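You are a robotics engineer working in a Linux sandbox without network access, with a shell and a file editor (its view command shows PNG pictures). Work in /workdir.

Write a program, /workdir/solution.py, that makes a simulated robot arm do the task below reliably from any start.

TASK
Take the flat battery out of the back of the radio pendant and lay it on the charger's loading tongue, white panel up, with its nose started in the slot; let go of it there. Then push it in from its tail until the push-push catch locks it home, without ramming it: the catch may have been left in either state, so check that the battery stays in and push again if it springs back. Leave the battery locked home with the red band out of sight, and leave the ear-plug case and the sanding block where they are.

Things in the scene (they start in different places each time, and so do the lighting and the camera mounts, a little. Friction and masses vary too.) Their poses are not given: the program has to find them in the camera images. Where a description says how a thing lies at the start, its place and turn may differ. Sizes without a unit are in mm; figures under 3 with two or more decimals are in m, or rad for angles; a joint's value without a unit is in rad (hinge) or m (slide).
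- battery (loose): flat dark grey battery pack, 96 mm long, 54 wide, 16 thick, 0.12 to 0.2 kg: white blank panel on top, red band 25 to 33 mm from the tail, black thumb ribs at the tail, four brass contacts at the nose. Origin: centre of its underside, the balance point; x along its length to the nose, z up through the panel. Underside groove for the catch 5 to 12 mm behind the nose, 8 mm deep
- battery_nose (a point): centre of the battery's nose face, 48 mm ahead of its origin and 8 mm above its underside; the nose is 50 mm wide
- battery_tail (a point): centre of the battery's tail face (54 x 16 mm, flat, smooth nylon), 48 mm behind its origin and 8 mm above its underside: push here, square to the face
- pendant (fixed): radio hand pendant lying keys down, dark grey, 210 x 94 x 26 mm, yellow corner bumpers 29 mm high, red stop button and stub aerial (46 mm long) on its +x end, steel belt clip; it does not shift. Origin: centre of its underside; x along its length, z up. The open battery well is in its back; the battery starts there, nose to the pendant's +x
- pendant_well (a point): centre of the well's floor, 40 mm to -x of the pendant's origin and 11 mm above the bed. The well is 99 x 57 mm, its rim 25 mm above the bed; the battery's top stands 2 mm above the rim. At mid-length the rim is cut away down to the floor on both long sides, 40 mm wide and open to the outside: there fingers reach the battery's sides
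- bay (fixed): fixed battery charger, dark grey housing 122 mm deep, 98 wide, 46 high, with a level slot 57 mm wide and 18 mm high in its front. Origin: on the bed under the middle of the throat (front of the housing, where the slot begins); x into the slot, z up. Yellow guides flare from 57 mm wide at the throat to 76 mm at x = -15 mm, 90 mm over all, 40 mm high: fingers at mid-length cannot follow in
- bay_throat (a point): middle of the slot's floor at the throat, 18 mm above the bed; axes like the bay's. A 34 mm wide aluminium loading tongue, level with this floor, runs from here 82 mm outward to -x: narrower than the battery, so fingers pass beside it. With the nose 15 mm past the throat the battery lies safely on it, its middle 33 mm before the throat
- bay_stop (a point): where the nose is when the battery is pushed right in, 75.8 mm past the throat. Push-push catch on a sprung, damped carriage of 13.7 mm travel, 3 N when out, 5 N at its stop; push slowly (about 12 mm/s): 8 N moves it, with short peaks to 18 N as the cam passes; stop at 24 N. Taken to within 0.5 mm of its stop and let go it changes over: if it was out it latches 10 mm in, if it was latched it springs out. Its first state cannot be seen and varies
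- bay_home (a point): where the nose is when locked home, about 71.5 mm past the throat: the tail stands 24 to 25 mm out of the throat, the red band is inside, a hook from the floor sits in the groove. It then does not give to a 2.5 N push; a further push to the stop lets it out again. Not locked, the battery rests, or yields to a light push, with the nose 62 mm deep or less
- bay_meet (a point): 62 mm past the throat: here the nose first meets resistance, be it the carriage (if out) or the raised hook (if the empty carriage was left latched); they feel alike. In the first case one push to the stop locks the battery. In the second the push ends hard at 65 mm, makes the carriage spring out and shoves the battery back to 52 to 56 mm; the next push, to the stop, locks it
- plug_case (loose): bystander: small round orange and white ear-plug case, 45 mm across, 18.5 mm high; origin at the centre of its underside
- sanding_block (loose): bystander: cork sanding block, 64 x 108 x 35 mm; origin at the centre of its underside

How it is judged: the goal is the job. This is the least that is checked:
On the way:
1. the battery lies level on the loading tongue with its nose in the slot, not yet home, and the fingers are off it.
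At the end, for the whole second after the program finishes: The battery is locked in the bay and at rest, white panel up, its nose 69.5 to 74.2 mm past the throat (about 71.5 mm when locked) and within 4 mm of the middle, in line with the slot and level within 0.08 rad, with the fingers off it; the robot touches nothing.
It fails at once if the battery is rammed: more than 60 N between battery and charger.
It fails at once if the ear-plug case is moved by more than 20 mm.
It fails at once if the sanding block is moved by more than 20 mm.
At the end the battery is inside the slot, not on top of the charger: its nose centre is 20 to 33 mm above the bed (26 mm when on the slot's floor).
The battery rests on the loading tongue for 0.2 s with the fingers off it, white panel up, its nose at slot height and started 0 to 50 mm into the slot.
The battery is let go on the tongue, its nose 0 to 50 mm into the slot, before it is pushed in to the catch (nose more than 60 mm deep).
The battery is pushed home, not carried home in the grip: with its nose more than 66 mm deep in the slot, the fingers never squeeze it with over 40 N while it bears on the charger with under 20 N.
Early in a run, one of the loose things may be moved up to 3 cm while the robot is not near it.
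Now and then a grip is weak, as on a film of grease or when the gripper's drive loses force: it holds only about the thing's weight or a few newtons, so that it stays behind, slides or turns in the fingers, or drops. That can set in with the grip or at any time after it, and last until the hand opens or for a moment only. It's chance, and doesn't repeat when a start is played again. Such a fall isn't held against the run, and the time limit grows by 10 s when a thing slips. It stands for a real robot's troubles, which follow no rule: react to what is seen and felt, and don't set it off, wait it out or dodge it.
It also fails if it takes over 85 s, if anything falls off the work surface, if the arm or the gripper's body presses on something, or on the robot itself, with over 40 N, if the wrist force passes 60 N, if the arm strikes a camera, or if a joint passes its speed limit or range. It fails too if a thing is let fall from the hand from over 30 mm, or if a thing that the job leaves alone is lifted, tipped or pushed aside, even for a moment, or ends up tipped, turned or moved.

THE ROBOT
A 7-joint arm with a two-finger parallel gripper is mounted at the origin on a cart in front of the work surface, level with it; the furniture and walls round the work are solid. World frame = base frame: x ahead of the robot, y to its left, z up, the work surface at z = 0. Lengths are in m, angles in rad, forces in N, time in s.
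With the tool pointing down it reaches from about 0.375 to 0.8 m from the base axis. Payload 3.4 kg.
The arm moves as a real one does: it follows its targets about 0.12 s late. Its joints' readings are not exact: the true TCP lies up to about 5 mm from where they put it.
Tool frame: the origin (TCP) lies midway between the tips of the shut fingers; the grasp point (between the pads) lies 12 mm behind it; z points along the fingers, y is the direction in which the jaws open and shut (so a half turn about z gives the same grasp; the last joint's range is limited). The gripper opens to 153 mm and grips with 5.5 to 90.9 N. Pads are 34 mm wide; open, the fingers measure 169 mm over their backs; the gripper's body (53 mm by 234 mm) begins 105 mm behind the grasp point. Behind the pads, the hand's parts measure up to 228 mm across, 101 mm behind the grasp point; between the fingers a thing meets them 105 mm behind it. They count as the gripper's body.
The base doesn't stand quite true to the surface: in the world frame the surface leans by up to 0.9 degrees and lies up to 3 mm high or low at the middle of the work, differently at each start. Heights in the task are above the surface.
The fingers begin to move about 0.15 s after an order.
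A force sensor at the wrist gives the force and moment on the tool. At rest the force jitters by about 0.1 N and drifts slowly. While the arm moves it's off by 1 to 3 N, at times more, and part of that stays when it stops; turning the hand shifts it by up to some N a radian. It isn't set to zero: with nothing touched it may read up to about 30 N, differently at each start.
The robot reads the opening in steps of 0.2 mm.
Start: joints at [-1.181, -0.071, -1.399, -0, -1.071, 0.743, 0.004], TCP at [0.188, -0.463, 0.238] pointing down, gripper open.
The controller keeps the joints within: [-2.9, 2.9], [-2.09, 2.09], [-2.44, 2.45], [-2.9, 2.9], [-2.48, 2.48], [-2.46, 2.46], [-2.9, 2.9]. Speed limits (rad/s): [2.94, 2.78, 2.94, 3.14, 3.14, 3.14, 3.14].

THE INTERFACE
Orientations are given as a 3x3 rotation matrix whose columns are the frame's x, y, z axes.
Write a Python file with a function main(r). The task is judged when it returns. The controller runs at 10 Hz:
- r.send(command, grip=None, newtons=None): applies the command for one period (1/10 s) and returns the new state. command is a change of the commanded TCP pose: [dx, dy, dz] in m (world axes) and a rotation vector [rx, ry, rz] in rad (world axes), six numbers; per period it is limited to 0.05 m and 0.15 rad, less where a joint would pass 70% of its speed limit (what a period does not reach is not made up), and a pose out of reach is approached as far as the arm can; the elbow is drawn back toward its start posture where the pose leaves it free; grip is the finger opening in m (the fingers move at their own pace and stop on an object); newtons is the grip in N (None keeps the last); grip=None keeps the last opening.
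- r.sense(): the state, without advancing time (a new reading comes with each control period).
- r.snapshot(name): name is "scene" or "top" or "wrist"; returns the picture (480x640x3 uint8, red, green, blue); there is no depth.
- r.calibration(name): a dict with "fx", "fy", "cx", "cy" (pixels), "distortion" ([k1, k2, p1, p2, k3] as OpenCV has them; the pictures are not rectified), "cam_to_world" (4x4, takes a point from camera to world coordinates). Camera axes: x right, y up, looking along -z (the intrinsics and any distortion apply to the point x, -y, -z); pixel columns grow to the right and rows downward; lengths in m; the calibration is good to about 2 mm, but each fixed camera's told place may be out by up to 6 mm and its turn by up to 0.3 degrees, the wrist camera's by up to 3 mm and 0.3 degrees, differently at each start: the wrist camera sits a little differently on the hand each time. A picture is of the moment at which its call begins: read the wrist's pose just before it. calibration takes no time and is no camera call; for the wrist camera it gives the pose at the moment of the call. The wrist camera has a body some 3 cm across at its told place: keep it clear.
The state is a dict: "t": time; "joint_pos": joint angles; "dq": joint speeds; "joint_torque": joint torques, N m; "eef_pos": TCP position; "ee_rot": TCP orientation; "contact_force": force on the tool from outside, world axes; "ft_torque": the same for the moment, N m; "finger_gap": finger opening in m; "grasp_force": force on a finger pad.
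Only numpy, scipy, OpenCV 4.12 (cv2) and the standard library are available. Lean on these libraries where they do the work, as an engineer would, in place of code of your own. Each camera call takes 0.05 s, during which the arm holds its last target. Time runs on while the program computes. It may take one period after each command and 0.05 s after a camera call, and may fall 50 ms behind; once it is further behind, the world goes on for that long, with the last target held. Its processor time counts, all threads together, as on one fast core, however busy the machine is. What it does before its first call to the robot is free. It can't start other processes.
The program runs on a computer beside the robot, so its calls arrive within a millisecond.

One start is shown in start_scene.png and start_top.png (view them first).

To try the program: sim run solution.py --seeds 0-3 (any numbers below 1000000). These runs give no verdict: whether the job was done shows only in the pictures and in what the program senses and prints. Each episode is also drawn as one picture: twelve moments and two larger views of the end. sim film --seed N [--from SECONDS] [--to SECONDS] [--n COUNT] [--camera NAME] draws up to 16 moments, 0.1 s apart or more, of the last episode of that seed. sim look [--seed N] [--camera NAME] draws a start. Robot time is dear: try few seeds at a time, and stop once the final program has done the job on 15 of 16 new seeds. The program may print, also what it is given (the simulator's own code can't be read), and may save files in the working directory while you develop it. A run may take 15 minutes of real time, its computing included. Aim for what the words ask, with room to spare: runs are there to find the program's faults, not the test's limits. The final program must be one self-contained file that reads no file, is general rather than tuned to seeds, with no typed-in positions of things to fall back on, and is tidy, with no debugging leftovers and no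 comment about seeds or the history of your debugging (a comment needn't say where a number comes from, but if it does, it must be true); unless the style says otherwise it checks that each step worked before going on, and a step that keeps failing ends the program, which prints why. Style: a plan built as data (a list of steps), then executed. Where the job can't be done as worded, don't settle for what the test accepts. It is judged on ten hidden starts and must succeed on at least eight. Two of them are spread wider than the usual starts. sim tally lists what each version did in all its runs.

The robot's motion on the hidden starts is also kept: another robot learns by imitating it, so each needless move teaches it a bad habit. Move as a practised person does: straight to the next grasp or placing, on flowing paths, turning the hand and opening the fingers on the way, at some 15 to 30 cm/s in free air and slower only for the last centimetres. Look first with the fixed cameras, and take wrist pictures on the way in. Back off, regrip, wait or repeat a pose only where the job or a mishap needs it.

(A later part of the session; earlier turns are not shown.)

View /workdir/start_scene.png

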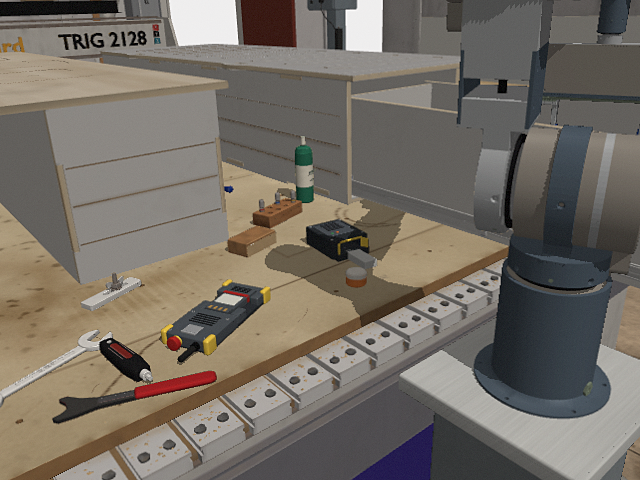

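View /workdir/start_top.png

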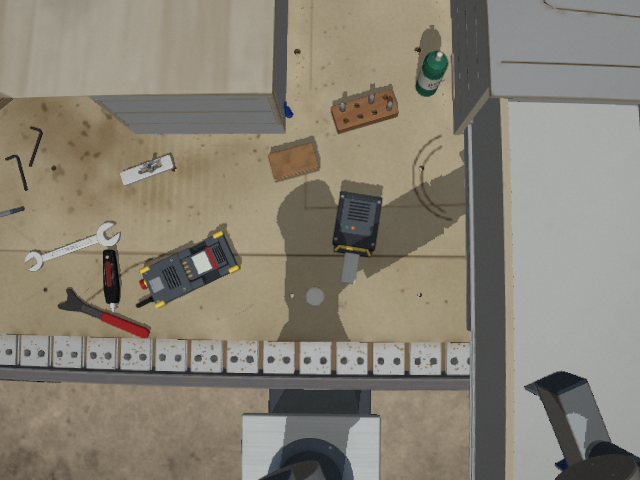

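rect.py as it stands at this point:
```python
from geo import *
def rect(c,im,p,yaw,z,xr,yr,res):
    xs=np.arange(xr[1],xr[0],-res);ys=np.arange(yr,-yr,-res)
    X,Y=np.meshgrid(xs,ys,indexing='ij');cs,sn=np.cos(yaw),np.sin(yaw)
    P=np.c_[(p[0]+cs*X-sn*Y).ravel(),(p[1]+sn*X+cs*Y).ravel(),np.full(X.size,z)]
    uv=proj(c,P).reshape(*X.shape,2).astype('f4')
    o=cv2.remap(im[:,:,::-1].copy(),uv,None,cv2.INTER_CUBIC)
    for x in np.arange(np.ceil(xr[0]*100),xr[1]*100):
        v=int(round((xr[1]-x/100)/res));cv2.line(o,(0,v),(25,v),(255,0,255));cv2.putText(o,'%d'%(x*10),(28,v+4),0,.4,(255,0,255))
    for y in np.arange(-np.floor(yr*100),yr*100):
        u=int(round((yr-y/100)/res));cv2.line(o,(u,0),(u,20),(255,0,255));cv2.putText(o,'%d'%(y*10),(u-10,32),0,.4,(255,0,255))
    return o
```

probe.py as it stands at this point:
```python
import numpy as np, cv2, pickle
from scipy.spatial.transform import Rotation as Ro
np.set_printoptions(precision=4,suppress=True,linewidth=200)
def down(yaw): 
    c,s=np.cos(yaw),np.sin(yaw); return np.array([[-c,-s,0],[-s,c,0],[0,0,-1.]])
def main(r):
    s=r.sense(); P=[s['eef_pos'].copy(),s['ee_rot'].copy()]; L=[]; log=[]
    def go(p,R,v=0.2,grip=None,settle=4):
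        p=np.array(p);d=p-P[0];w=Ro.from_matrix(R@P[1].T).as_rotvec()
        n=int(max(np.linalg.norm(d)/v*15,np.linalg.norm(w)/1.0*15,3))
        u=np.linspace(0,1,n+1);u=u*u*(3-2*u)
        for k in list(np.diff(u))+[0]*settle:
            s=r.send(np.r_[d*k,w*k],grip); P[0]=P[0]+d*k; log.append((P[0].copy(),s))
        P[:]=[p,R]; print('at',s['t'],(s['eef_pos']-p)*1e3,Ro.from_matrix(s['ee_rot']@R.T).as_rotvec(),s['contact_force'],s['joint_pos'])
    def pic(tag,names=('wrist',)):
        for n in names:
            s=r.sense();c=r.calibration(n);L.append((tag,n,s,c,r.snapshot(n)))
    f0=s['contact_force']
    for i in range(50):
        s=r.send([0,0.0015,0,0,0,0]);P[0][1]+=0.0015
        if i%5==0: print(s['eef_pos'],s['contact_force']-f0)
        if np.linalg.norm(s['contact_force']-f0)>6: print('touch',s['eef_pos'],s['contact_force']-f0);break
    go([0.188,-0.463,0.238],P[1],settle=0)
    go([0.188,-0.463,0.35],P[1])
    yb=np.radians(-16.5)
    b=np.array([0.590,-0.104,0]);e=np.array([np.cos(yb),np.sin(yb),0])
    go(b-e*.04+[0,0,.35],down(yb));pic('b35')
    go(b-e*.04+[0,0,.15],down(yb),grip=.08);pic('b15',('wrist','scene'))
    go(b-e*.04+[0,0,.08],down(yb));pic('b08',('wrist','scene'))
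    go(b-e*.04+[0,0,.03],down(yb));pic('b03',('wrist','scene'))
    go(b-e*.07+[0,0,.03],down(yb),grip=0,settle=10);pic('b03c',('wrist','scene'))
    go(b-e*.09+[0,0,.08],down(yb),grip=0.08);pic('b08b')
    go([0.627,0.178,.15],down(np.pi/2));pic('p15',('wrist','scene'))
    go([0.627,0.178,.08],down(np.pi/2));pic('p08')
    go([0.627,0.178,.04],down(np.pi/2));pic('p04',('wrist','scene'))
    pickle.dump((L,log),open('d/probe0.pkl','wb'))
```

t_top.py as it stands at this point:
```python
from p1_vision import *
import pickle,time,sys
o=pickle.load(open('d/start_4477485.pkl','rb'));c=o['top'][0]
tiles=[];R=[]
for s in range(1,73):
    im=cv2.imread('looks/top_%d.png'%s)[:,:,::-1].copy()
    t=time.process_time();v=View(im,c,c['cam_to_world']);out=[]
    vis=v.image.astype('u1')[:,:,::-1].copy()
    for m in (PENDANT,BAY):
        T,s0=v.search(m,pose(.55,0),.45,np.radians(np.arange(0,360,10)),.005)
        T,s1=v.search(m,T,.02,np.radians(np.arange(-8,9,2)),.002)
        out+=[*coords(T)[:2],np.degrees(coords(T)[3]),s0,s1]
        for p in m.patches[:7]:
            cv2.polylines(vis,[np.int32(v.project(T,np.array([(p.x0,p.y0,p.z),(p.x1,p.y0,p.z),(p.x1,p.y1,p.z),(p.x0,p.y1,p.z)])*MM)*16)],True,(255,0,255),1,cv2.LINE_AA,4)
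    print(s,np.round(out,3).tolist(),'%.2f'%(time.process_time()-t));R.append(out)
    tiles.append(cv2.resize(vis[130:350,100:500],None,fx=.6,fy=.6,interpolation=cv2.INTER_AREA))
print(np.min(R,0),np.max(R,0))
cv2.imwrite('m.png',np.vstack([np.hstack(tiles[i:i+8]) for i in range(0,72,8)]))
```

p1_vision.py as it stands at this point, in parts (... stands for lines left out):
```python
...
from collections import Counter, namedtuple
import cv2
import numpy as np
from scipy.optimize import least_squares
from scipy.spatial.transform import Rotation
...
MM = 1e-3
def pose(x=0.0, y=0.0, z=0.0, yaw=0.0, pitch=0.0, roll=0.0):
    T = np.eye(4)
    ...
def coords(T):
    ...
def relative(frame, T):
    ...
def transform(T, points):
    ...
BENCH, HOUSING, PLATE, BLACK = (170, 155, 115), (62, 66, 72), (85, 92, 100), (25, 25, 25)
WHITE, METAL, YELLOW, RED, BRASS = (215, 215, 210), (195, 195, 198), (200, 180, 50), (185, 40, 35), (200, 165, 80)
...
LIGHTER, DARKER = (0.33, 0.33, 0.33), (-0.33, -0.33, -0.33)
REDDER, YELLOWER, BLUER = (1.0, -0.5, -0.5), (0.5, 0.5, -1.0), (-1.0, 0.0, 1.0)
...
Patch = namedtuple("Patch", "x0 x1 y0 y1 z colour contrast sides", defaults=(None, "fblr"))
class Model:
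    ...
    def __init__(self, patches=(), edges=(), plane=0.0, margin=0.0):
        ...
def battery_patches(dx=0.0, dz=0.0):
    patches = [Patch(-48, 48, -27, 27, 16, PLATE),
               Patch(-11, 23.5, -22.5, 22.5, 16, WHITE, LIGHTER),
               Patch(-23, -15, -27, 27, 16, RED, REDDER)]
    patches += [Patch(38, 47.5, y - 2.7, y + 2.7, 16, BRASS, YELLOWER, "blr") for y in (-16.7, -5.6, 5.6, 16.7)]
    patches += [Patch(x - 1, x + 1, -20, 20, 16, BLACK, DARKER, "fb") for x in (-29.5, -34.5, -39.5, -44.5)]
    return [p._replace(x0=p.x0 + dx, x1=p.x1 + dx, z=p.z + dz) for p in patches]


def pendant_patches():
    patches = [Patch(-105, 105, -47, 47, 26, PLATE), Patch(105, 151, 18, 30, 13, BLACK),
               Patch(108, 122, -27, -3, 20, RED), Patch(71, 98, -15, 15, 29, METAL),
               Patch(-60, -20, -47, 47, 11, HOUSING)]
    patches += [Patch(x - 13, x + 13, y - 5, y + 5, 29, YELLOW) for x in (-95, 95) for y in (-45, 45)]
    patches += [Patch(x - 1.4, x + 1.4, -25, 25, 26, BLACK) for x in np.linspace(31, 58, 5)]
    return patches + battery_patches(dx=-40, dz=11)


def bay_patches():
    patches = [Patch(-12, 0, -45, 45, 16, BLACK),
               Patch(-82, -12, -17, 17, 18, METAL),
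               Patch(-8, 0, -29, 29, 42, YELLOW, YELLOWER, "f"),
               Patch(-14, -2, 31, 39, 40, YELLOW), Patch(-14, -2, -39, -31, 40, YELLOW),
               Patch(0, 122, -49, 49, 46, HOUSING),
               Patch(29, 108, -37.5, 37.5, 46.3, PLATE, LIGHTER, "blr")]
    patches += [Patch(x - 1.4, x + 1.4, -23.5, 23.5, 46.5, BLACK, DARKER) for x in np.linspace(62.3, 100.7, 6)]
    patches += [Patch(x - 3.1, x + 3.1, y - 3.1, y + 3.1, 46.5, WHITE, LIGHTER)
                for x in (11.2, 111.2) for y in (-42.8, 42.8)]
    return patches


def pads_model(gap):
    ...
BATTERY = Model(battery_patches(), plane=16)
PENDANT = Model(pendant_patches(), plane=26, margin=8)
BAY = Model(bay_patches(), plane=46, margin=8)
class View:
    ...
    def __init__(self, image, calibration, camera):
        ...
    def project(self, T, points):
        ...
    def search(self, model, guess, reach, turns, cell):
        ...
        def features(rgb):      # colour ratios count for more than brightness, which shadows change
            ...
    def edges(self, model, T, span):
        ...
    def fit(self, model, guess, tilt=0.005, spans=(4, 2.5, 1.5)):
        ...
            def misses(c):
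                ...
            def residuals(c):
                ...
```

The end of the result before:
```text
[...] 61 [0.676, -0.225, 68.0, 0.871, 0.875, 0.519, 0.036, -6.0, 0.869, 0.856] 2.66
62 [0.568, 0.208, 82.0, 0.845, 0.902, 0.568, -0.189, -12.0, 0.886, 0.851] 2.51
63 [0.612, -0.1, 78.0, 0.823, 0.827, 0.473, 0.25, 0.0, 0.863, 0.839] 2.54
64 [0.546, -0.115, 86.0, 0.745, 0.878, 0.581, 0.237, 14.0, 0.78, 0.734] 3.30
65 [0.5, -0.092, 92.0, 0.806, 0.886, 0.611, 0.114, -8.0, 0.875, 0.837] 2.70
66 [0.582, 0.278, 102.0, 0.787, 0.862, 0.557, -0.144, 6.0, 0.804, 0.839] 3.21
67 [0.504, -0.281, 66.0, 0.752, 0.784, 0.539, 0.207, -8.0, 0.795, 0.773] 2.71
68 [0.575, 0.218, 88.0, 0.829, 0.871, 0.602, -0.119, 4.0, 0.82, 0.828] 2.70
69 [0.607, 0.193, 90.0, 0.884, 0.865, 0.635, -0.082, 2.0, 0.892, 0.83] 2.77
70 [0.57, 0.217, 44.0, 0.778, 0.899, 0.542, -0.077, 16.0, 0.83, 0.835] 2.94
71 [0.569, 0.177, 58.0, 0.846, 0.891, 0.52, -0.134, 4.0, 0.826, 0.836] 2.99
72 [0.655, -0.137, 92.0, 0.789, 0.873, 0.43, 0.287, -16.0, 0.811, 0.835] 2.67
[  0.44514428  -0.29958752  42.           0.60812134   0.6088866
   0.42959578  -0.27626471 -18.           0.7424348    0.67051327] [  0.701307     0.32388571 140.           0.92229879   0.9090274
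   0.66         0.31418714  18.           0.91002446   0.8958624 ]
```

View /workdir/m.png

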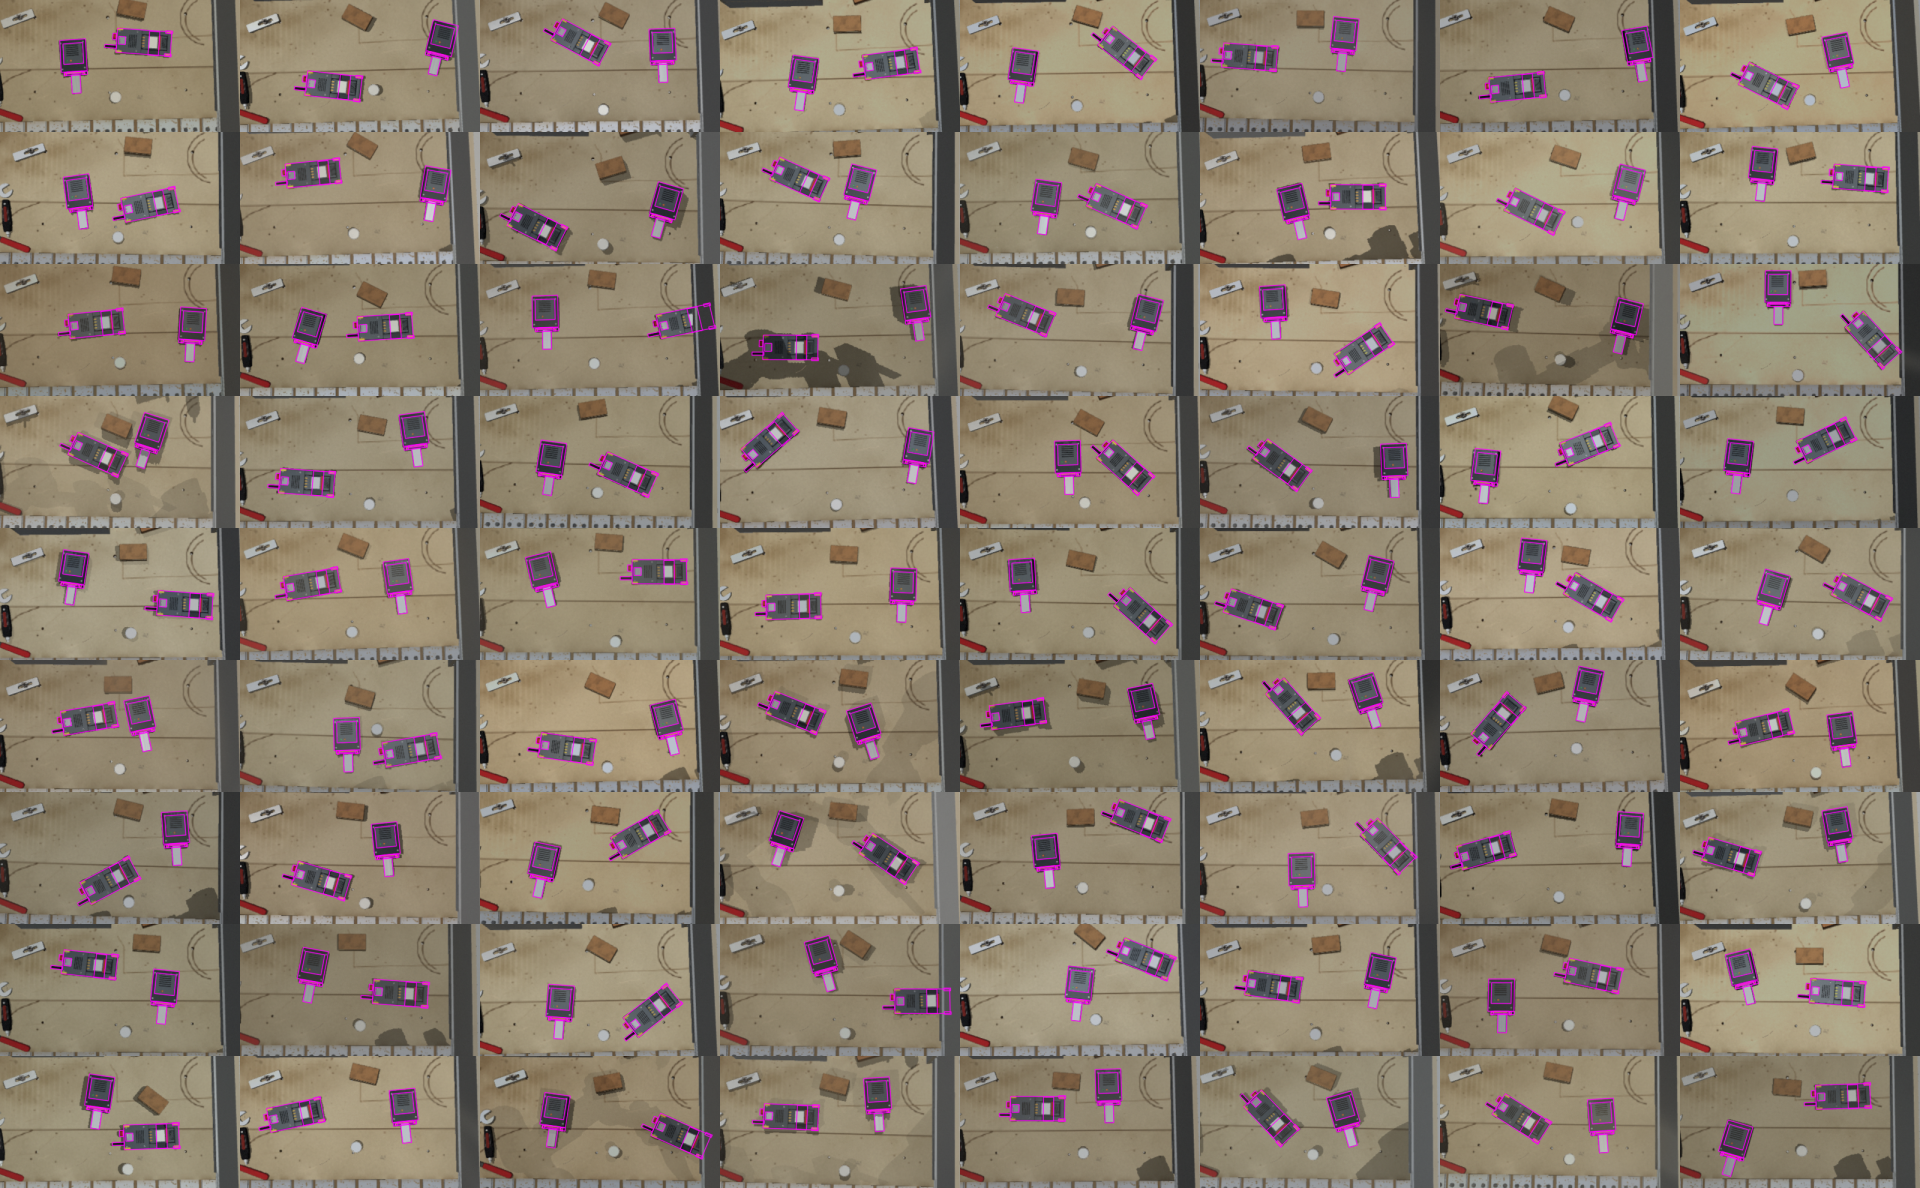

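```bash
cd /workdir; sed -i 's/pose(.55,0),.45,np.radians(np.arange(0,360,10)),.005)/pose(.55,0),.42,np.radians(np.arange(0,360,15)),.009)/; s/T,.02,np.radians(np.arange(-8,9,2)),.002/T,.018,np.radians(np.arange(-12,13,3)),.003/' t_top.py; python3 t_top.py > o.txt; awk 'NR%6==1' o.txt; tail -4 o.txt
cat > t_w.py <<'E'
from p1_vision import *
import pickle,time
np.set_printoptions(precision=2,suppress=True,linewidth=200)
FL=np.diag([-1,1,-1,1.])
def hand(s):
    T=np.eye(4);T[:3,:3]=s['ee_rot'];T[:3,3]=s['eef_pos'];return T@FL
def show(v,m,T):
    vis=cv2.resize(v.image.astype('u1')[:,:,::-1],None,fx=3,fy=3,interpolation=cv2.INTER_CUBIC)
    f,n,st=v.edges(m,T,1.5)
    for p,q,s in zip(v.project(T,m.points),f,st):
        cv2.circle(vis,tuple(np.int32((p*3+1)*16)),24,(255,0,255) if s>.1 else (255,255,0),-1,cv2.LINE_AA,4)
    return vis
L,log=pickle.load(open('d/probe0.pkl','rb'))
o=pickle.load(open('d/start_4477485.pkl','rb'))
fm=lambda T:coords(T)*[1e3,1e3,1e3,57.3,57.3,57.3]
H=hand(o['s']);c=o['wrist'][0];mount=relative(H,c['cam_to_world'])
v=View(o['wrist'][1],c,mount);m=pads_model(o['s']['finger_gap'])
E,q=v.fit(m,np.eye(4),spans=(10,4,2));print('pads',fm(E),q);ims=[show(v,m,E)[600:1100,400:1600]]
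mount2=np.linalg.inv(E)@mount
for tag,n,s,c,im in L:
    if n!='wrist':continue
    v=View(im,c,mount2);E2,q=v.fit(pads_model(s['finger_gap']),np.eye(4));print('   pads',fm(E2),q)
    t=time.process_time()
    v=View(im,c,hand(s)@mount2)
    m,g=(BAY,pose(.6,-.11,0,-.25)) if tag[0]=='b' else (PENDANT,pose(.62,.22,0,1.55))
    T,sc=v.search(m,g,.025,np.radians([-3,0,3]),.002);t1=time.process_time()
    T2,q=v.fit(m,T);print(tag,fm(T),sc,fm(T2),q,t1-t,time.process_time()-t1)
    if tag in('b08','p04'):ims.append(show(v,m,T2)[:1000,650:1250])
cv2.imwrite('m.png',np.vstack([ims[0],np.hstack(ims[1:])]))
E
python3 t_w.py
```

View /workdir/m.png

```text
1 [0.649, -0.063, 87.0, 0.788, 0.897, 0.532, 0.201, 3.0, 0.856, 0.861] 1.41
7 [0.475, 0.193, 96.0, 0.665, 0.912, 0.578, -0.276, 9.0, 0.715, 0.687] 1.13
13 [0.524, -0.112, 66.0, 0.646, 0.906, 0.496, 0.162, -6.0, 0.832, 0.841] 0.92
19 [0.59, -0.3, 102.0, 0.606, 0.62, 0.562, 0.234, 0.0, 0.852, 0.826] 0.86
25 [0.585, 0.115, 66.0, 0.671, 0.888, 0.613, -0.076, -18.0, 0.863, 0.843] 0.87
31 [0.623, -0.086, 111.0, 0.649, 0.842, 0.479, 0.315, -6.0, 0.818, 0.764] 0.88
37 [0.475, -0.21, 48.0, 0.726, 0.891, 0.568, 0.243, 6.0, 0.811, 0.777] 0.90
43 [0.469, 0.154, 84.0, 0.667, 0.889, 0.527, -0.239, 15.0, 0.834, 0.809] 1.12
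49 [0.469, 0.068, 120.0, 0.927, 0.903, 0.61, -0.186, 3.0, 0.828, 0.841] 0.88
55 [0.584, 0.313, 105.0, 0.796, 0.856, 0.607, -0.234, -3.0, 0.833, 0.803] 0.94
61 [0.676, -0.225, 69.0, 0.662, 0.899, 0.52, 0.036, -6.0, 0.786, 0.88] 0.86
67 [0.502, -0.281, 66.0, 0.639, 0.8, 0.54, 0.208, -9.0, 0.783, 0.789] 0.90
[  0.44514428  -0.29975563  42.           0.59917122   0.61996567
72 [0.655, -0.138, 93.0, 0.786, 0.887, 0.43, 0.284, -15.0, 0.906, 0.859] 0.85
[  0.44514428  -0.29975563  42.           0.59917122   0.61996567
   0.43033305  -0.27592613 -18.           0.70406806   0.68684834] [  0.70069084   0.32460641 141.           0.93020457   0.91773325
   0.658        0.3149507   18.           0.94160289   0.89737159]
pads [-1.78 -1.91  1.03  0.17 -0.02 -0.04] 0.9736842105263158
   pads [-0.02  0.01 -0.02  0.02 -0.01 -0.02] 1.0
b35 [ 588.42 -100.1     0.    -17.33    0.      0.  ] 0.8372156023979187 [587.88 -99.48  -5.22 -17.07   0.03  -0.  ] 1.0 0.05913661299999995 0.021747356999999967
   pads [ 0.02 -0.15 -0.05  0.02  0.01 -0.01] 1.0
b15 [ 587.83 -102.01    0.    -17.33    0.      0.  ] 0.7853555083274841 [ 588.25 -101.16   -2.64  -17.09    0.05    0.03] 0.9477124183006536 0.05305957800000005 0.02079278200000001
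   pads [ 0.01 -0.14 -0.06  0.01  0.01 -0.  ] 1.0
b08 [ 587.83 -102.01    0.    -17.33    0.      0.  ] 0.6020729541778564 [ 588.36 -101.73   -1.24  -17.2     0.06    0.07] 0.9477124183006536 0.053805769 0.024019986999999965
   pads [ 0.02 -0.15 -0.07 -0.01  0.   -0.  ] 1.0
b03 [ 587.83 -102.01    0.    -17.33    0.      0.  ] 0.44815781712532043 [ 588.42 -102.21   -0.06  -17.2     0.07    0.13] 0.9477124183006536 0.05554874399999998 0.020882110000000065
   pads [0.88 0.06 1.96 0.24 0.01 0.14] 0.6578947368421053
b03c [ 589.74 -102.61    0.    -17.33    0.      0.  ] 0.6912185549736023 [ 589.06 -102.8    -0.28  -17.25   -0.01    0.06] 0.5490196078431373 0.05417940299999979 0.02177087500000008
   pads [ 0.13 -0.12  0.25 -0.    0.   -0.  ] 1.0
b08b [ 589.74 -102.61    0.    -17.33    0.      0.  ] 0.7556917667388916 [ 589.35 -102.63   -1.47  -17.27    0.01    0.03] 0.5555555555555556 0.054168424000000215 0.025478228999999963
   pads [ 0.03 -0.17 -0.08  0.02  0.01 -0.03] 1.0
p15 [619.94 222.     0.    91.82   0.     0.  ] 0.8146860003471375 [618.79 222.37   5.99  90.84   0.05   0.  ] 0.95 0.06104084799999976 0.021590722000000007
   pads [ 0.02 -0.16 -0.07  0.02  0.01 -0.02] 1.0
p08 [621.94 222.06   0.    91.82   0.     0.  ] 0.6904541254043579 [619.25 222.03   5.58  90.89   0.07   0.  ] 0.97 0.06039172399999959 0.022877472000000232
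   pads [ 0.02 -0.16 -0.07  0.04  0.01 -0.02] 1.0
p04 [618.   220.04   0.    88.81   0.     0.  ] 0.5807628035545349 [619.69 222.02   5.79  90.8    0.11   0.01] 0.97 0.06017304499999998 0.023177956000000055
```

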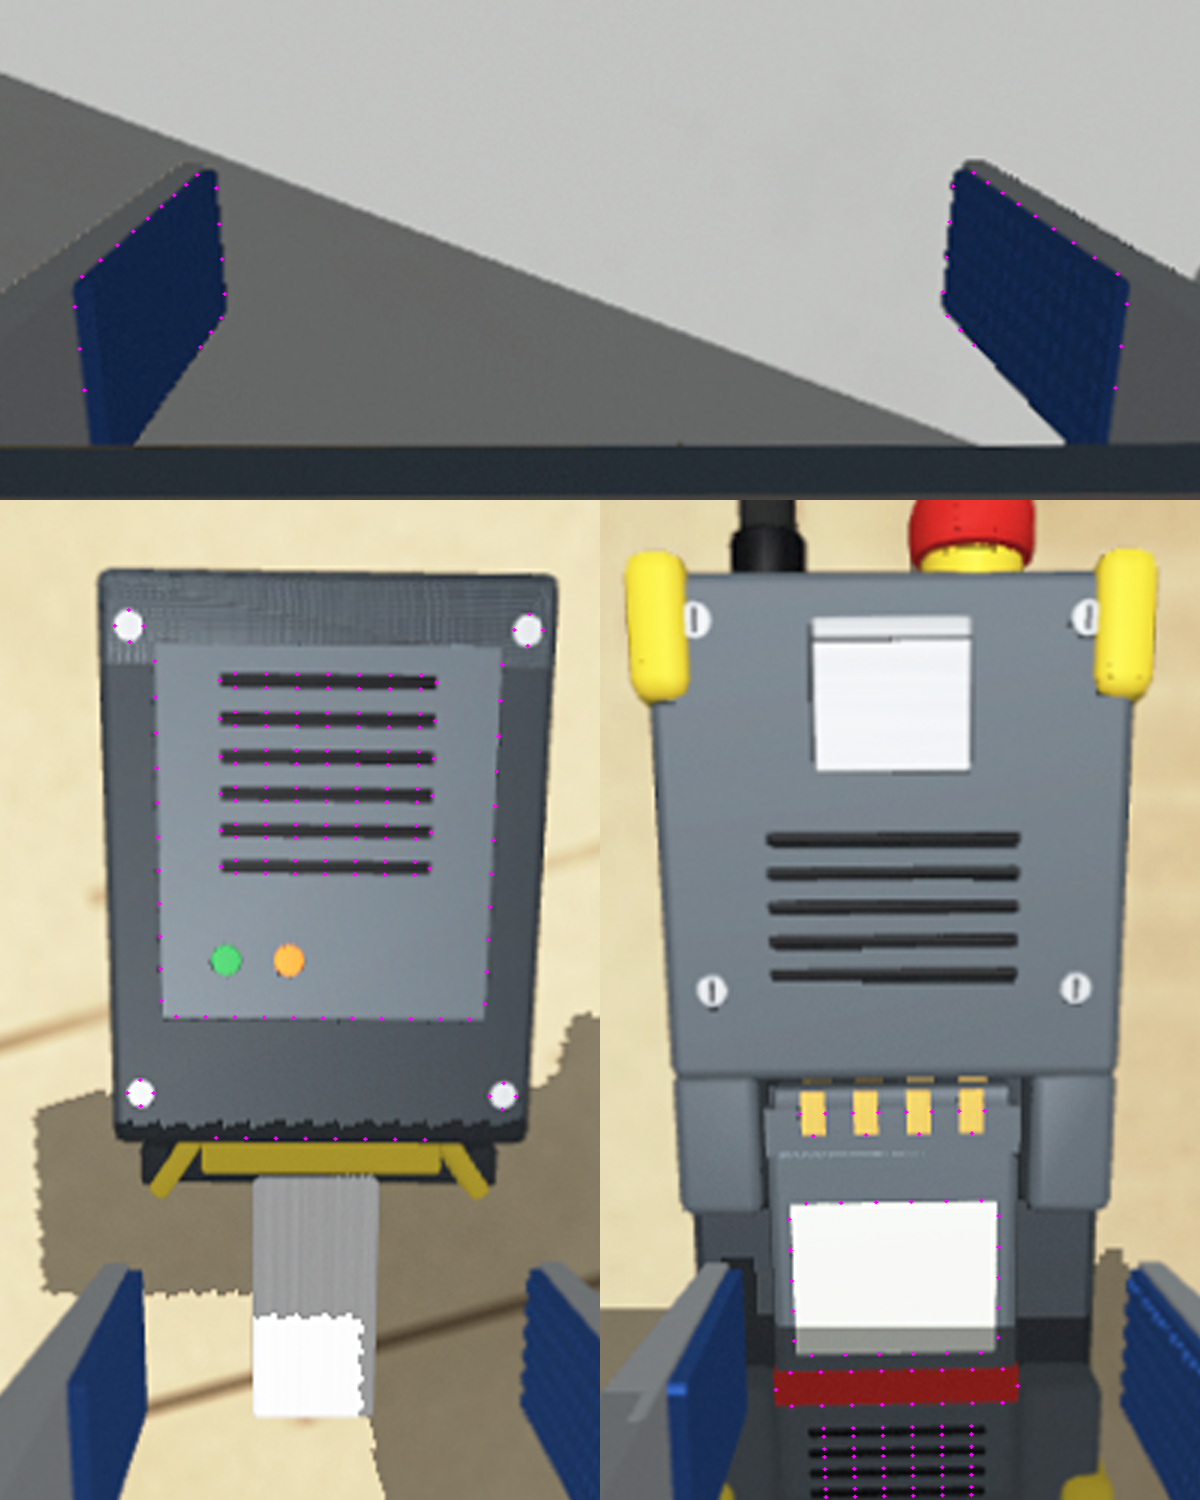

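```bash
cd /workdir; cat > t_r.py <<'E'
exec(open('t_w.py').read().split('for tag,n')[0])
from rect import rect
W={x[0]:x for x in L if x[1]=='wrist'}
def rr(tag,p,yaw,z,xr):
    _,_,s,c,im=W[tag];c=dict(c);c['cam_to_world']=hand(s)@mount2
    return rect(c,im,p,np.radians(yaw),z,xr,.056,.00016)
a=rr('b03',(.5890,-.1024),-17.2,.049,(-.03,.13));b=rr('p04',(.61969,.22202),90.8,.0318,(-.03,.13));c=rr('p04',(.61969,.22202),90.8,.0328,(-.11,.05))
cv2.imwrite('m.png',np.hstack([a[:1000],b[:1000],c[:1000]]))
import cProfile,pstats
c=o['top'][0];v=View(o['top'][1],c,c['cam_to_world'])
cProfile.run('v.search(PENDANT,pose(.55,0),.42,np.radians(np.arange(0,360,15)),.009)','pr');pstats.Stats('pr').sort_stats('tottime').print_stats(5)
E
python3 t_r.py
```

View /workdir/m.png

```text
pads [-1.78 -1.91  1.03  0.17 -0.02 -0.04] 0.9736842105263158
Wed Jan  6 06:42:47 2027    pr

         852 function calls in 0.365 seconds

   Ordered by: internal time
   List reduced from 81 to 5 due to restriction <5>

   ncalls  tottime  percall  cumtime  percall filename:lineno(function)
       24    0.330    0.014    0.330    0.014 {matchTemplate}
       24    0.017    0.001    0.017    0.001 {warpPerspective}
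        1    0.004    0.004    0.004    0.004 {GaussianBlur}
        1    0.003    0.003    0.365    0.365 /workdir/p1_vision.py:139(search)
       32    0.003    0.000    0.005    0.000 /workdir/p1_vision.py:20(pose)
```

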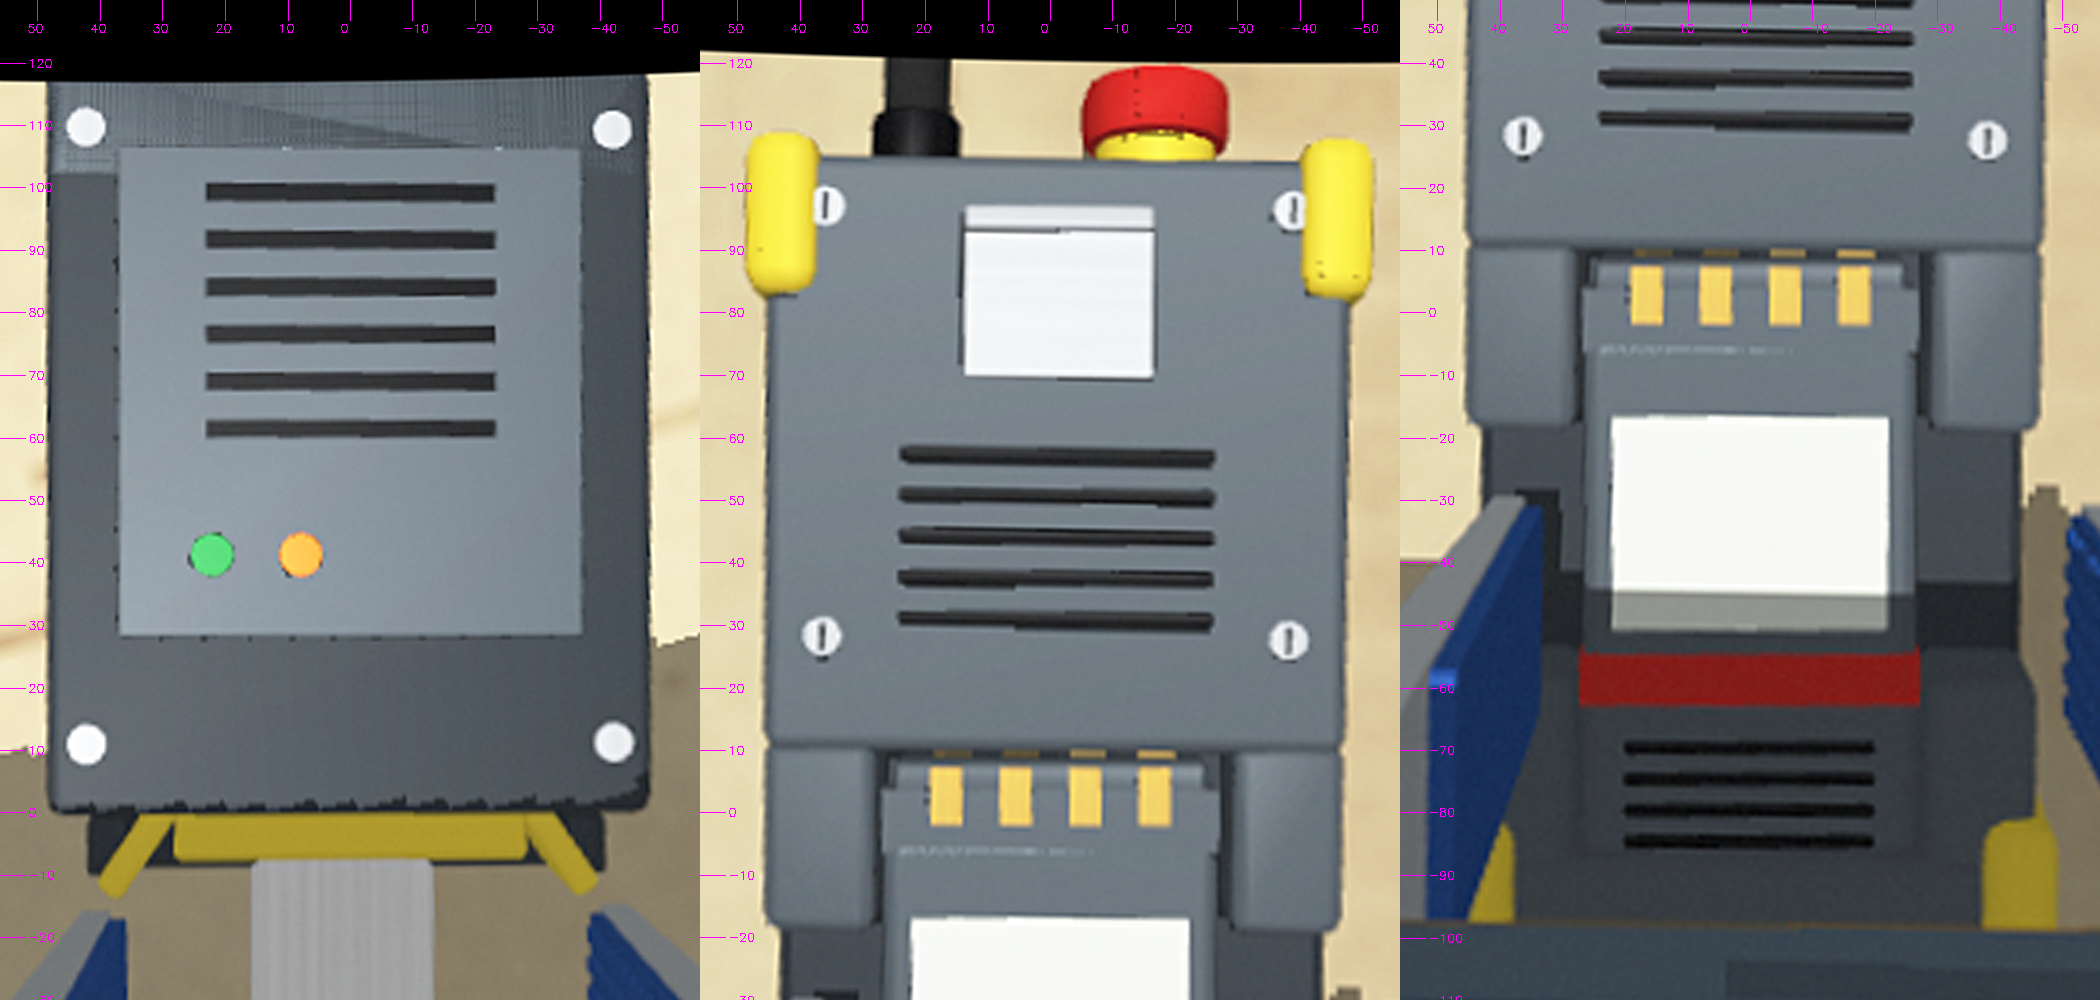

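```bash
cd /workdir; python3 - <<'E'
s=open('p1_vision.py').read()
s=s.replace("""Patch(x - 1.4, x + 1.4, -25, 25, 26, BLACK) for x in np.linspace(31, 58, 5)]
""","""Patch(x - 1.4, x + 1.4, -25, 25, 26, BLACK, DARKER) for x in np.linspace(31, 57, 5)]
    patches += [Patch(25, 31, y - 3, y + 3, 26, WHITE, LIGHTER, "lr") for y in (-37.2, 37.2)]
""")
s=s.replace("Patch(105, 151, 18, 30, 13, BLACK)","Patch(105, 151, 18, 29, 13, BLACK)").replace("Patch(108, 122, -27, -3, 20, RED), Patch(71, 98, -15, 15, 29, METAL)","Patch(108, 120, -28, -5, 20, RED), Patch(70, 97, -15, 15, 28, METAL)")
s=s.replace('Patch(-8, 0, -29, 29, 42, YELLOW, YELLOWER, "f")','Patch(-8, 0, -29, 29, 42, YELLOW)')
s=s.replace("Patch(29, 108, -37.5, 37.5, 46.3,","Patch(28.8, 106.5, -37, 37, 46.3,").replace("-23.5, 23.5, 46.5, BLACK, DARKER) for x in np.linspace(62.3, 100.7, 6)","-23.1, 23.1, 46.5, BLACK, DARKER) for x in np.linspace(62, 99.8, 6)").replace("(11.2, 111.2) for y in (-42.8, 42.8)","(11.5, 110) for y in (-42.1, 42.1)")
s=s.replace("Patch(-11, 23.5, -22.5, 22.5,","Patch(-11, 23.2, -22.2, 22.2,").replace("(-16.7, -5.6, 5.6, 16.7)","(-16.5, -5.5, 5.5, 16.5)").replace("y - 2.7, y + 2.7","y - 2.6, y + 2.6")
open('p1_vision.py','w').write(s)
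E
cat > p2_job.py <<'E'

# ---------------------------------------------------------------- the arm

PERIOD = 0.1
RAMP = 0.6              # one period of the arm's ringing, so that starts and stops leave it still
TURN_SPEED = 1.2        # rad/s
TOOL_TO_HAND = np.diag([-1.0, 1.0, -1.0, 1.0])   # hand frame: at the TCP, z up, x to the camera's side


class Stroke(namedtuple("Stroke", "start cruise ramp change")):
    """A straight move with a trapezoid speed profile. Overlapping strokes add up to a smooth path."""

    def progress(self, t):
        def ramped(u):
            return max(u, 0) ** 2 / (2 * self.ramp) if u < self.ramp else u - self.ramp / 2
        return self.change * (ramped(t - self.start) - ramped(t - self.start - self.cruise)) / self.cruise


class Arm:
    def __init__(self, robot):
        self.robot = robot
        self.state = robot.sense()
        self.sent = self.hand
        self.opening = self.newtons = None
        self.mount_error = np.eye(4)
        self.halt()

    @property
    def hand(self):
        T = np.eye(4)
        T[:3, :3], T[:3, 3] = self.state["ee_rot"], self.state["eef_pos"]
        return T @ TOOL_TO_HAND

    @property
    def gap(self):
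        return self.state["finger_gap"]

    @property
    def force(self):
        return np.array(self.state["contact_force"])

    @property
    def goal(self):
        return pose(*self.target(np.inf))

    def target(self, t):
        return self.origin + sum(s.progress(min(t, s.start + s.cruise + s.ramp)) for s in self.strokes)

    def halt(self):
        """Drop all strokes and hold the pose last commanded."""
        self.origin, self.strokes = coords(self.sent), []
        self.blend_time = self.end_time = self.state["t"]

    def move(self, goal, speed, ramp=RAMP, start=None):
        """Add a stroke to `goal`; it sets in as the previous one begins to slow down, or at `start`."""
        change = coords(goal) - self.target(np.inf)
        change[3] = (change[3] + np.pi) % (2 * np.pi) - np.pi
        cruise = max(np.linalg.norm(change[:3]) / speed, np.linalg.norm(change[3:]) / TURN_SPEED, PERIOD)
        start = max(self.robot.sense()["t"], self.blend_time if start is None else start)
        self.strokes.append(Stroke(start, cruise, ramp, change))
        self.blend_time = max(self.blend_time, start + cruise)
        self.end_time = max(self.end_time, start + cruise + ramp)

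    def steer(self, goal):
        """Bend the path under way so that it ends at `goal`."""
        self.move(goal, 0.08, ramp=0.4, start=0.0)

    def tick(self):
        target = pose(*self.target(self.robot.sense()["t"] + PERIOD))
        shift = target[:3, 3] - self.sent[:3, 3]
        turn = Rotation.from_matrix(target[:3, :3] @ self.sent[:3, :3].T).as_rotvec()
        shift /= max(1.0, np.linalg.norm(shift) / 0.045)
        turn /= max(1.0, np.linalg.norm(turn) / 0.14)
        self.state = self.robot.send(np.r_[shift, turn], self.opening, self.newtons)
        self.sent[:3, 3] += shift
        self.sent[:3, :3] = Rotation.from_rotvec(turn).as_matrix() @ self.sent[:3, :3]

    def run(self, until=None, stop=lambda: False):
        """Follow the path up to the time `until`, or its end; True if `stop` cut that short."""
        until = self.end_time if until is None else until
        while self.state["t"] < until - 1e-3:
            self.tick()
            if stop():
                return True
        return False

    def wait(self, seconds, stop=lambda: False):
        return self.run(self.state["t"] + seconds, stop)

    def look(self, name="wrist"):
        self.state = self.robot.sense()
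        calibration = self.robot.calibration(name)
        camera = np.array(calibration["cam_to_world"])
        if name == "wrist":
            camera = self.hand @ np.linalg.inv(self.mount_error) @ relative(self.hand, camera)
        return View(self.robot.snapshot(name), calibration, camera)


# ---------------------------------------------------------------- the steps

class StepFailed(Exception):
    pass

TRAVEL = 0.27
WORK_CENTRE = pose(0.55)
IN_WELL = pose(-0.040, 0, 0.011)
GRASP = pose(-0.0005, 0, 0.0025)
OPEN, GRIP_NEWTONS = 0.076, 40.0
HALF_LENGTH, HALF_PAD, TONGUE_HEIGHT = 0.048, 0.017, 0.018
fm=lambda T:np.round(coords(T)*[1e3,1e3,1e3,57.3,57.3,57.3],2).tolist()

def raised(T, height):
    return pose(z=height) @ T

class Job:
    def __init__(self, robot):
        self.arm = Arm(robot)

    def on_tongue(self, depth, height=0.0):
        return self.bay @ pose(depth - HALF_LENGTH, 0, TONGUE_HEIGHT + height)

    def survey(self):
        arm = self.arm
        top = arm.look("top")
        found = []
        for model in (PENDANT, BAY):
            T, _ = top.search(model, WORK_CENTRE, 0.42, np.radians(np.arange(0, 360, 15)), 0.01)
            T, score = top.search(model, T, 0.018, np.radians(np.arange(-12, 13, 3)), 0.003)
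            found.append(T); print('top',fm(T),score)
        self.pendant, self.bay = found
        seen, share = arm.look().fit(pads_model(arm.gap), arm.hand, spans=(10, 4, 2))
        arm.mount_error = relative(arm.hand, seen); print('pads',fm(arm.mount_error),share)

    def reach(self):
        arm = self.arm
        arm.halt()
        arm.opening, arm.newtons = OPEN, GRIP_NEWTONS
        start, hover = coords(arm.goal), raised(self.pendant @ IN_WELL @ GRASP, 0.08)
        turn = coords(hover)[3] - start[3]
        arm.move(pose(*start[:2], start[2] + 0.1, start[3] + 0.12 * turn), TRAVEL)
        via = coords(pose(yaw=0.6) @ arm.goal)
        arm.move(pose(*via[:3], start[3] + 0.45 * turn), TRAVEL)
        arm.move(hover, TRAVEL)
        arm.run(arm.blend_time + 0.2)
        view = arm.look()
        T, score = view.search(PENDANT, self.pendant, 0.025, [0], 0.0025)
        self.pendant, share = view.fit(PENDANT, T, spans=(5, 3, 1.5)); print('p1',arm.state['t'],fm(self.pendant),score,share)
        arm.steer(raised(self.pendant @ IN_WELL @ GRASP, 0.08))
        arm.move(raised(arm.goal, -0.055), 0.1, start=0)
        arm.run(arm.blend_time + 0.1)
        self.pendant, share = arm.look().fit(PENDANT, self.pendant); print('p2',arm.state['t'],fm(self.pendant),share)
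        grasp = self.pendant @ IN_WELL @ GRASP
        arm.steer(raised(grasp, 0.025))
        arm.move(grasp, 0.04, start=0)
        f0 = arm.force
        if arm.run(stop=lambda: (arm.force - f0)[2] > 6): raise StepFailed('hit')
        arm.opening = 0.0
        arm.wait(0.8)
        print('grip',arm.state['t'],arm.gap,arm.state['grasp_force'],fm(relative(grasp,arm.hand)))
        self.held = relative(arm.hand, self.pendant @ IN_WELL)

    def carry(self):
        arm = self.arm
        arm.move(raised(arm.goal, 0.05), 0.1)
        arm.move(self.on_tongue(-0.022, 0.045) @ np.linalg.inv(self.held), 0.22)
        arm.wait(0.7)
        T, share = arm.look().fit(BATTERY, arm.hand @ self.held, tilt=0.03); print('held',fm(self.held),fm(relative(arm.hand,T)),share)
        arm.run(arm.blend_time + 0.3)
        view = arm.look()
        T, score = view.search(BAY, self.bay, 0.025, [0], 0.0025)
        self.bay, share = view.fit(BAY, T, spans=(5, 3, 1.5)); print('b1',arm.state['t'],fm(self.bay),score,share)
        T, share = view.fit(BATTERY, arm.hand @ self.held, tilt=0.03); self.held=relative(arm.hand,T); print('held',fm(self.held),share)
        arm.steer(self.on_tongue(-0.022, 0.045) @ np.linalg.inv(self.held))
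        arm.move(self.on_tongue(-0.018, 0.006) @ np.linalg.inv(self.held), 0.08, start=0)
        arm.run(arm.blend_time + 0.3)
        view = arm.look()
        self.bay, share = view.fit(BAY, self.bay); print('b2',arm.state['t'],fm(self.bay),share)
        T, share = view.fit(BATTERY, arm.hand @ self.held, tilt=0.03); self.held=relative(arm.hand,T); print('held',fm(self.held),share)
        arm.steer(self.on_tongue(-0.018, 0.006) @ np.linalg.inv(self.held))
        arm.move(raised(arm.goal, -0.012), 0.012, ramp=0.3, start=0)
        f0 = arm.force
        print(arm.run(stop=lambda: (arm.force - f0)[2] > 3),arm.state['t'],'touch',fm(relative(self.on_tongue(0),arm.hand@self.held)))
        arm.halt()
        dz=coords(relative(self.on_tongue(0),arm.hand@self.held))[2]
        self.bay=raised(self.bay,dz)
        arm.move(self.on_tongue(-0.018, 0.0003) @ np.linalg.inv(self.held), 0.03, ramp=0.2)
        arm.move(self.on_tongue(0.011, 0.0003) @ np.linalg.inv(self.held), 0.035)
        if arm.run(stop=lambda: np.linalg.norm(arm.force - f0) > 15): raise StepFailed('jam')
        arm.opening = 0.07
        arm.wait(0.4)
        view = arm.look()
        T, share = view.fit(BATTERY, self.on_tongue(0.011)); print('laid',arm.state['t'],fm(relative(self.on_tongue(0),T)),share)

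    def pusher(self, depth):
        return self.bay @ pose(depth - 2 * HALF_LENGTH - HALF_PAD, 0, TONGUE_HEIGHT + 0.004)

    def depth(self):
        return coords(relative(self.pusher(0), self.arm.hand))[0]

    def push(self):
        arm = self.arm
        arm.move(self.pusher(0.003), 0.13)
        arm.run(arm.end_time - 0.2)
        arm.opening = 0.012
        arm.wait(0.5)
        for k in range(2):
            f0 = arm.force; ax=self.bay[:3,0]
            arm.move(self.pusher(0.056), 0.04)
            arm.move(self.pusher(0.1), 0.012)
            arm.run(stop=lambda: (f0 - arm.force) @ ax > 22)
            print('stop',arm.state['t'],self.depth(),coords(relative(self.pusher(0), arm.sent))[0])
            d=self.depth()
            arm.halt()
            arm.move(self.pusher(0.048), 0.03, ramp=0.3)
            arm.run()
            arm.look()
            if d>0.07: break
        arm.move(raised(arm.goal,0.06),0.15)
        arm.run()
        arm.look()


def main(robot):
    j = Job(robot)
    j.survey(); j.reach(); j.carry(); j.push()
    print('BAY',coords(j.bay).tolist())
E
cat > harness.py <<'E'

# ---- development harness
import pickle as _pk, traceback as _tb
_main = main
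class _Rec:
    def __init__(s, r): s.r=r; s.log=[]; s.pics=[]
    def sense(s): return s.r.sense()
    def calibration(s,n): return s.r.calibration(n)
    def snapshot(s,n):
        st=s.r.sense(); c=s.r.calibration(n); im=s.r.snapshot(n); s.pics.append((n,st,c,im)); return im
    def send(s,c,g=None,n=None):
        c,g,n=_meddle(s,c,g,n)
        st=s.r.send(c,g,n); s.log.append((np.array(c),g,st)); return st
def _meddle(s,c,g,n): return c,g,n
def main(r):
    rec=_Rec(r); key=int(abs(r.calibration('top')['cam_to_world'][0][3])*1e7)%100000
    try: _main(rec)
    except Exception: print(_tb.format_exc())
    print('KEY',key,'T %.1f'%r.sense()['t'])
    rec.snapshot('scene')
    _pk.dump((rec.log,rec.pics),open('d/run_%d.pkl'%key,'wb'))
E
cat p1_vision.py p2_job.py harness.py > dev.py; sim run dev.py --seeds 0-1
```

```text
seed 0: ran (13.04 s, 0.64 s of it while the program computed)
  peaks (forces smoothed over 0.04 s; joint_speed as a share of its limit): {'wrist_N': 19.12, 'joint_speed': 0.3}
  printed:
    top [627.0, 220.0, 0.0, 90.01, 0.0, 0.0] 0.8869302868843079
    top [594.32, -105.05, 0.0, -18.0, 0.0, 0.0] 0.8512197732925415
    pads [-1.76, -1.91, 1.03, 0.18, -0.02, -0.04] 0.9736842105263158
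    p1 4.5417 [619.79, 222.25, 6.19, 90.18, 0.05, 0.02] 0.7808923125267029 0.9836956521739131
    p2 5.2917 [619.67, 221.95, 5.53, 90.25, 0.1, 0.06] 0.9728260869565217
    grip 7.4417 0.053872 39.921144247055054 [-0.34, -0.39, 0.71, 0.0, -0.09, -0.04]
    held [0.84, 0.39, -3.22, -0.0, 0.09, 0.04] [0.39, 0.05, -3.59, 0.27, 1.17, 0.26] 0.87
    b1 9.8917 [588.36, -102.48, 1.33, -17.22, 0.05, 0.05] 0.5110006332397461 0.9379310344827586
    held [0.34, -0.02, -3.64, 0.23, 0.96, 0.12] 0.87
    b2 10.7417 [588.81, -102.47, 1.81, -17.29, 0.1, 0.1] 0.7241379310344828
    held [0.21, -0.04, -3.9, 0.22, 1.17, 0.03] 0.86
    True 11.5917 touch [-17.48, -0.41, 0.84, 0.01, -0.1, -0.01]
    Traceback (most recent call last):
      File "/workdir/dev.py", line 451, in main
        try: _main(rec)
             ~~~~~^^^^^
      File "/workdir/dev.py", line 433, in main
        j.survey(); j.reach(); j.carry(); j.push()
                               ~~~~~~~^^
      File "/workdir/dev.py", line 396, in carry
        if arm.run(stop=lambda: np.linalg.norm(arm.force - f0) > 15): raise StepFailed('jam')
                                                                      ^^^^^^^^^^^^^^^^^^^^^^^
    program.StepFailed: jam
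    
    KEY 77485 T 11.7
seed 1: ran (22.27 s, 0.62 s of it while the program computed)
  peaks (forces smoothed over 0.04 s; joint_speed as a share of its limit): {'wrist_N': 26.34, 'joint_speed': 0.41}
  printed:
    top [612.67, -83.3, 0.0, 84.01, 0.0, 0.0] 0.884869396686554
    top [502.84, 183.15, 0.0, 3.0, 0.0, 0.0] 0.8538475036621094
    pads [-1.26, 0.83, 0.77, 0.15, -0.01, -0.1] 1.0
    p1 3.7167 [618.26, -86.62, 2.58, 84.74, 0.05, 0.04] 0.814247190952301 0.9945652173913043
    p2 4.4667 [618.52, -86.51, 2.38, 84.75, 0.07, 0.09] 0.9728260869565217
    grip 6.6167 0.053872 40.00052511692047 [-0.42, -0.39, 0.73, -0.0, -0.08, -0.03]
    held [0.92, 0.39, -3.23, 0.0, 0.08, 0.03] [-0.41, 0.19, -5.56, 0.11, 1.31, 0.68] 0.88
    b1 9.0667 [506.74, 179.38, -1.18, 3.35, 0.1, 0.02] 0.6388998031616211 0.9103448275862069
    held [-0.52, 0.03, -7.82, -0.05, 1.07, 0.01] 0.87
    b2 9.9167 [506.69, 178.96, -0.99, 3.4, 0.21, 0.03] 0.7034482758620689
    held [-0.78, 0.05, -8.3, -0.06, 1.47, 0.03] 0.87
    True 10.5667 touch [-17.9, -0.63, 2.39, -0.03, -0.05, -0.01]
    laid 12.5667 [11.32, -0.4, 1.57, 0.27, 0.08, 0.0] 0.73
    stop 18.2167 0.07572838388755332 0.08569999999999994
    BAY [0.5066947824011045, 0.17895627413243614, 0.0013939142803314193, 0.059297523535356916, 0.0036513781749980545, 0.0004981894716461592]
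    KEY 40019 T 20.9
seed 0 drawn, picture: /workdir/pics/film_4_0.png
seed 1 drawn, picture: /workdir/pics/film_4_1.png
2 run
```

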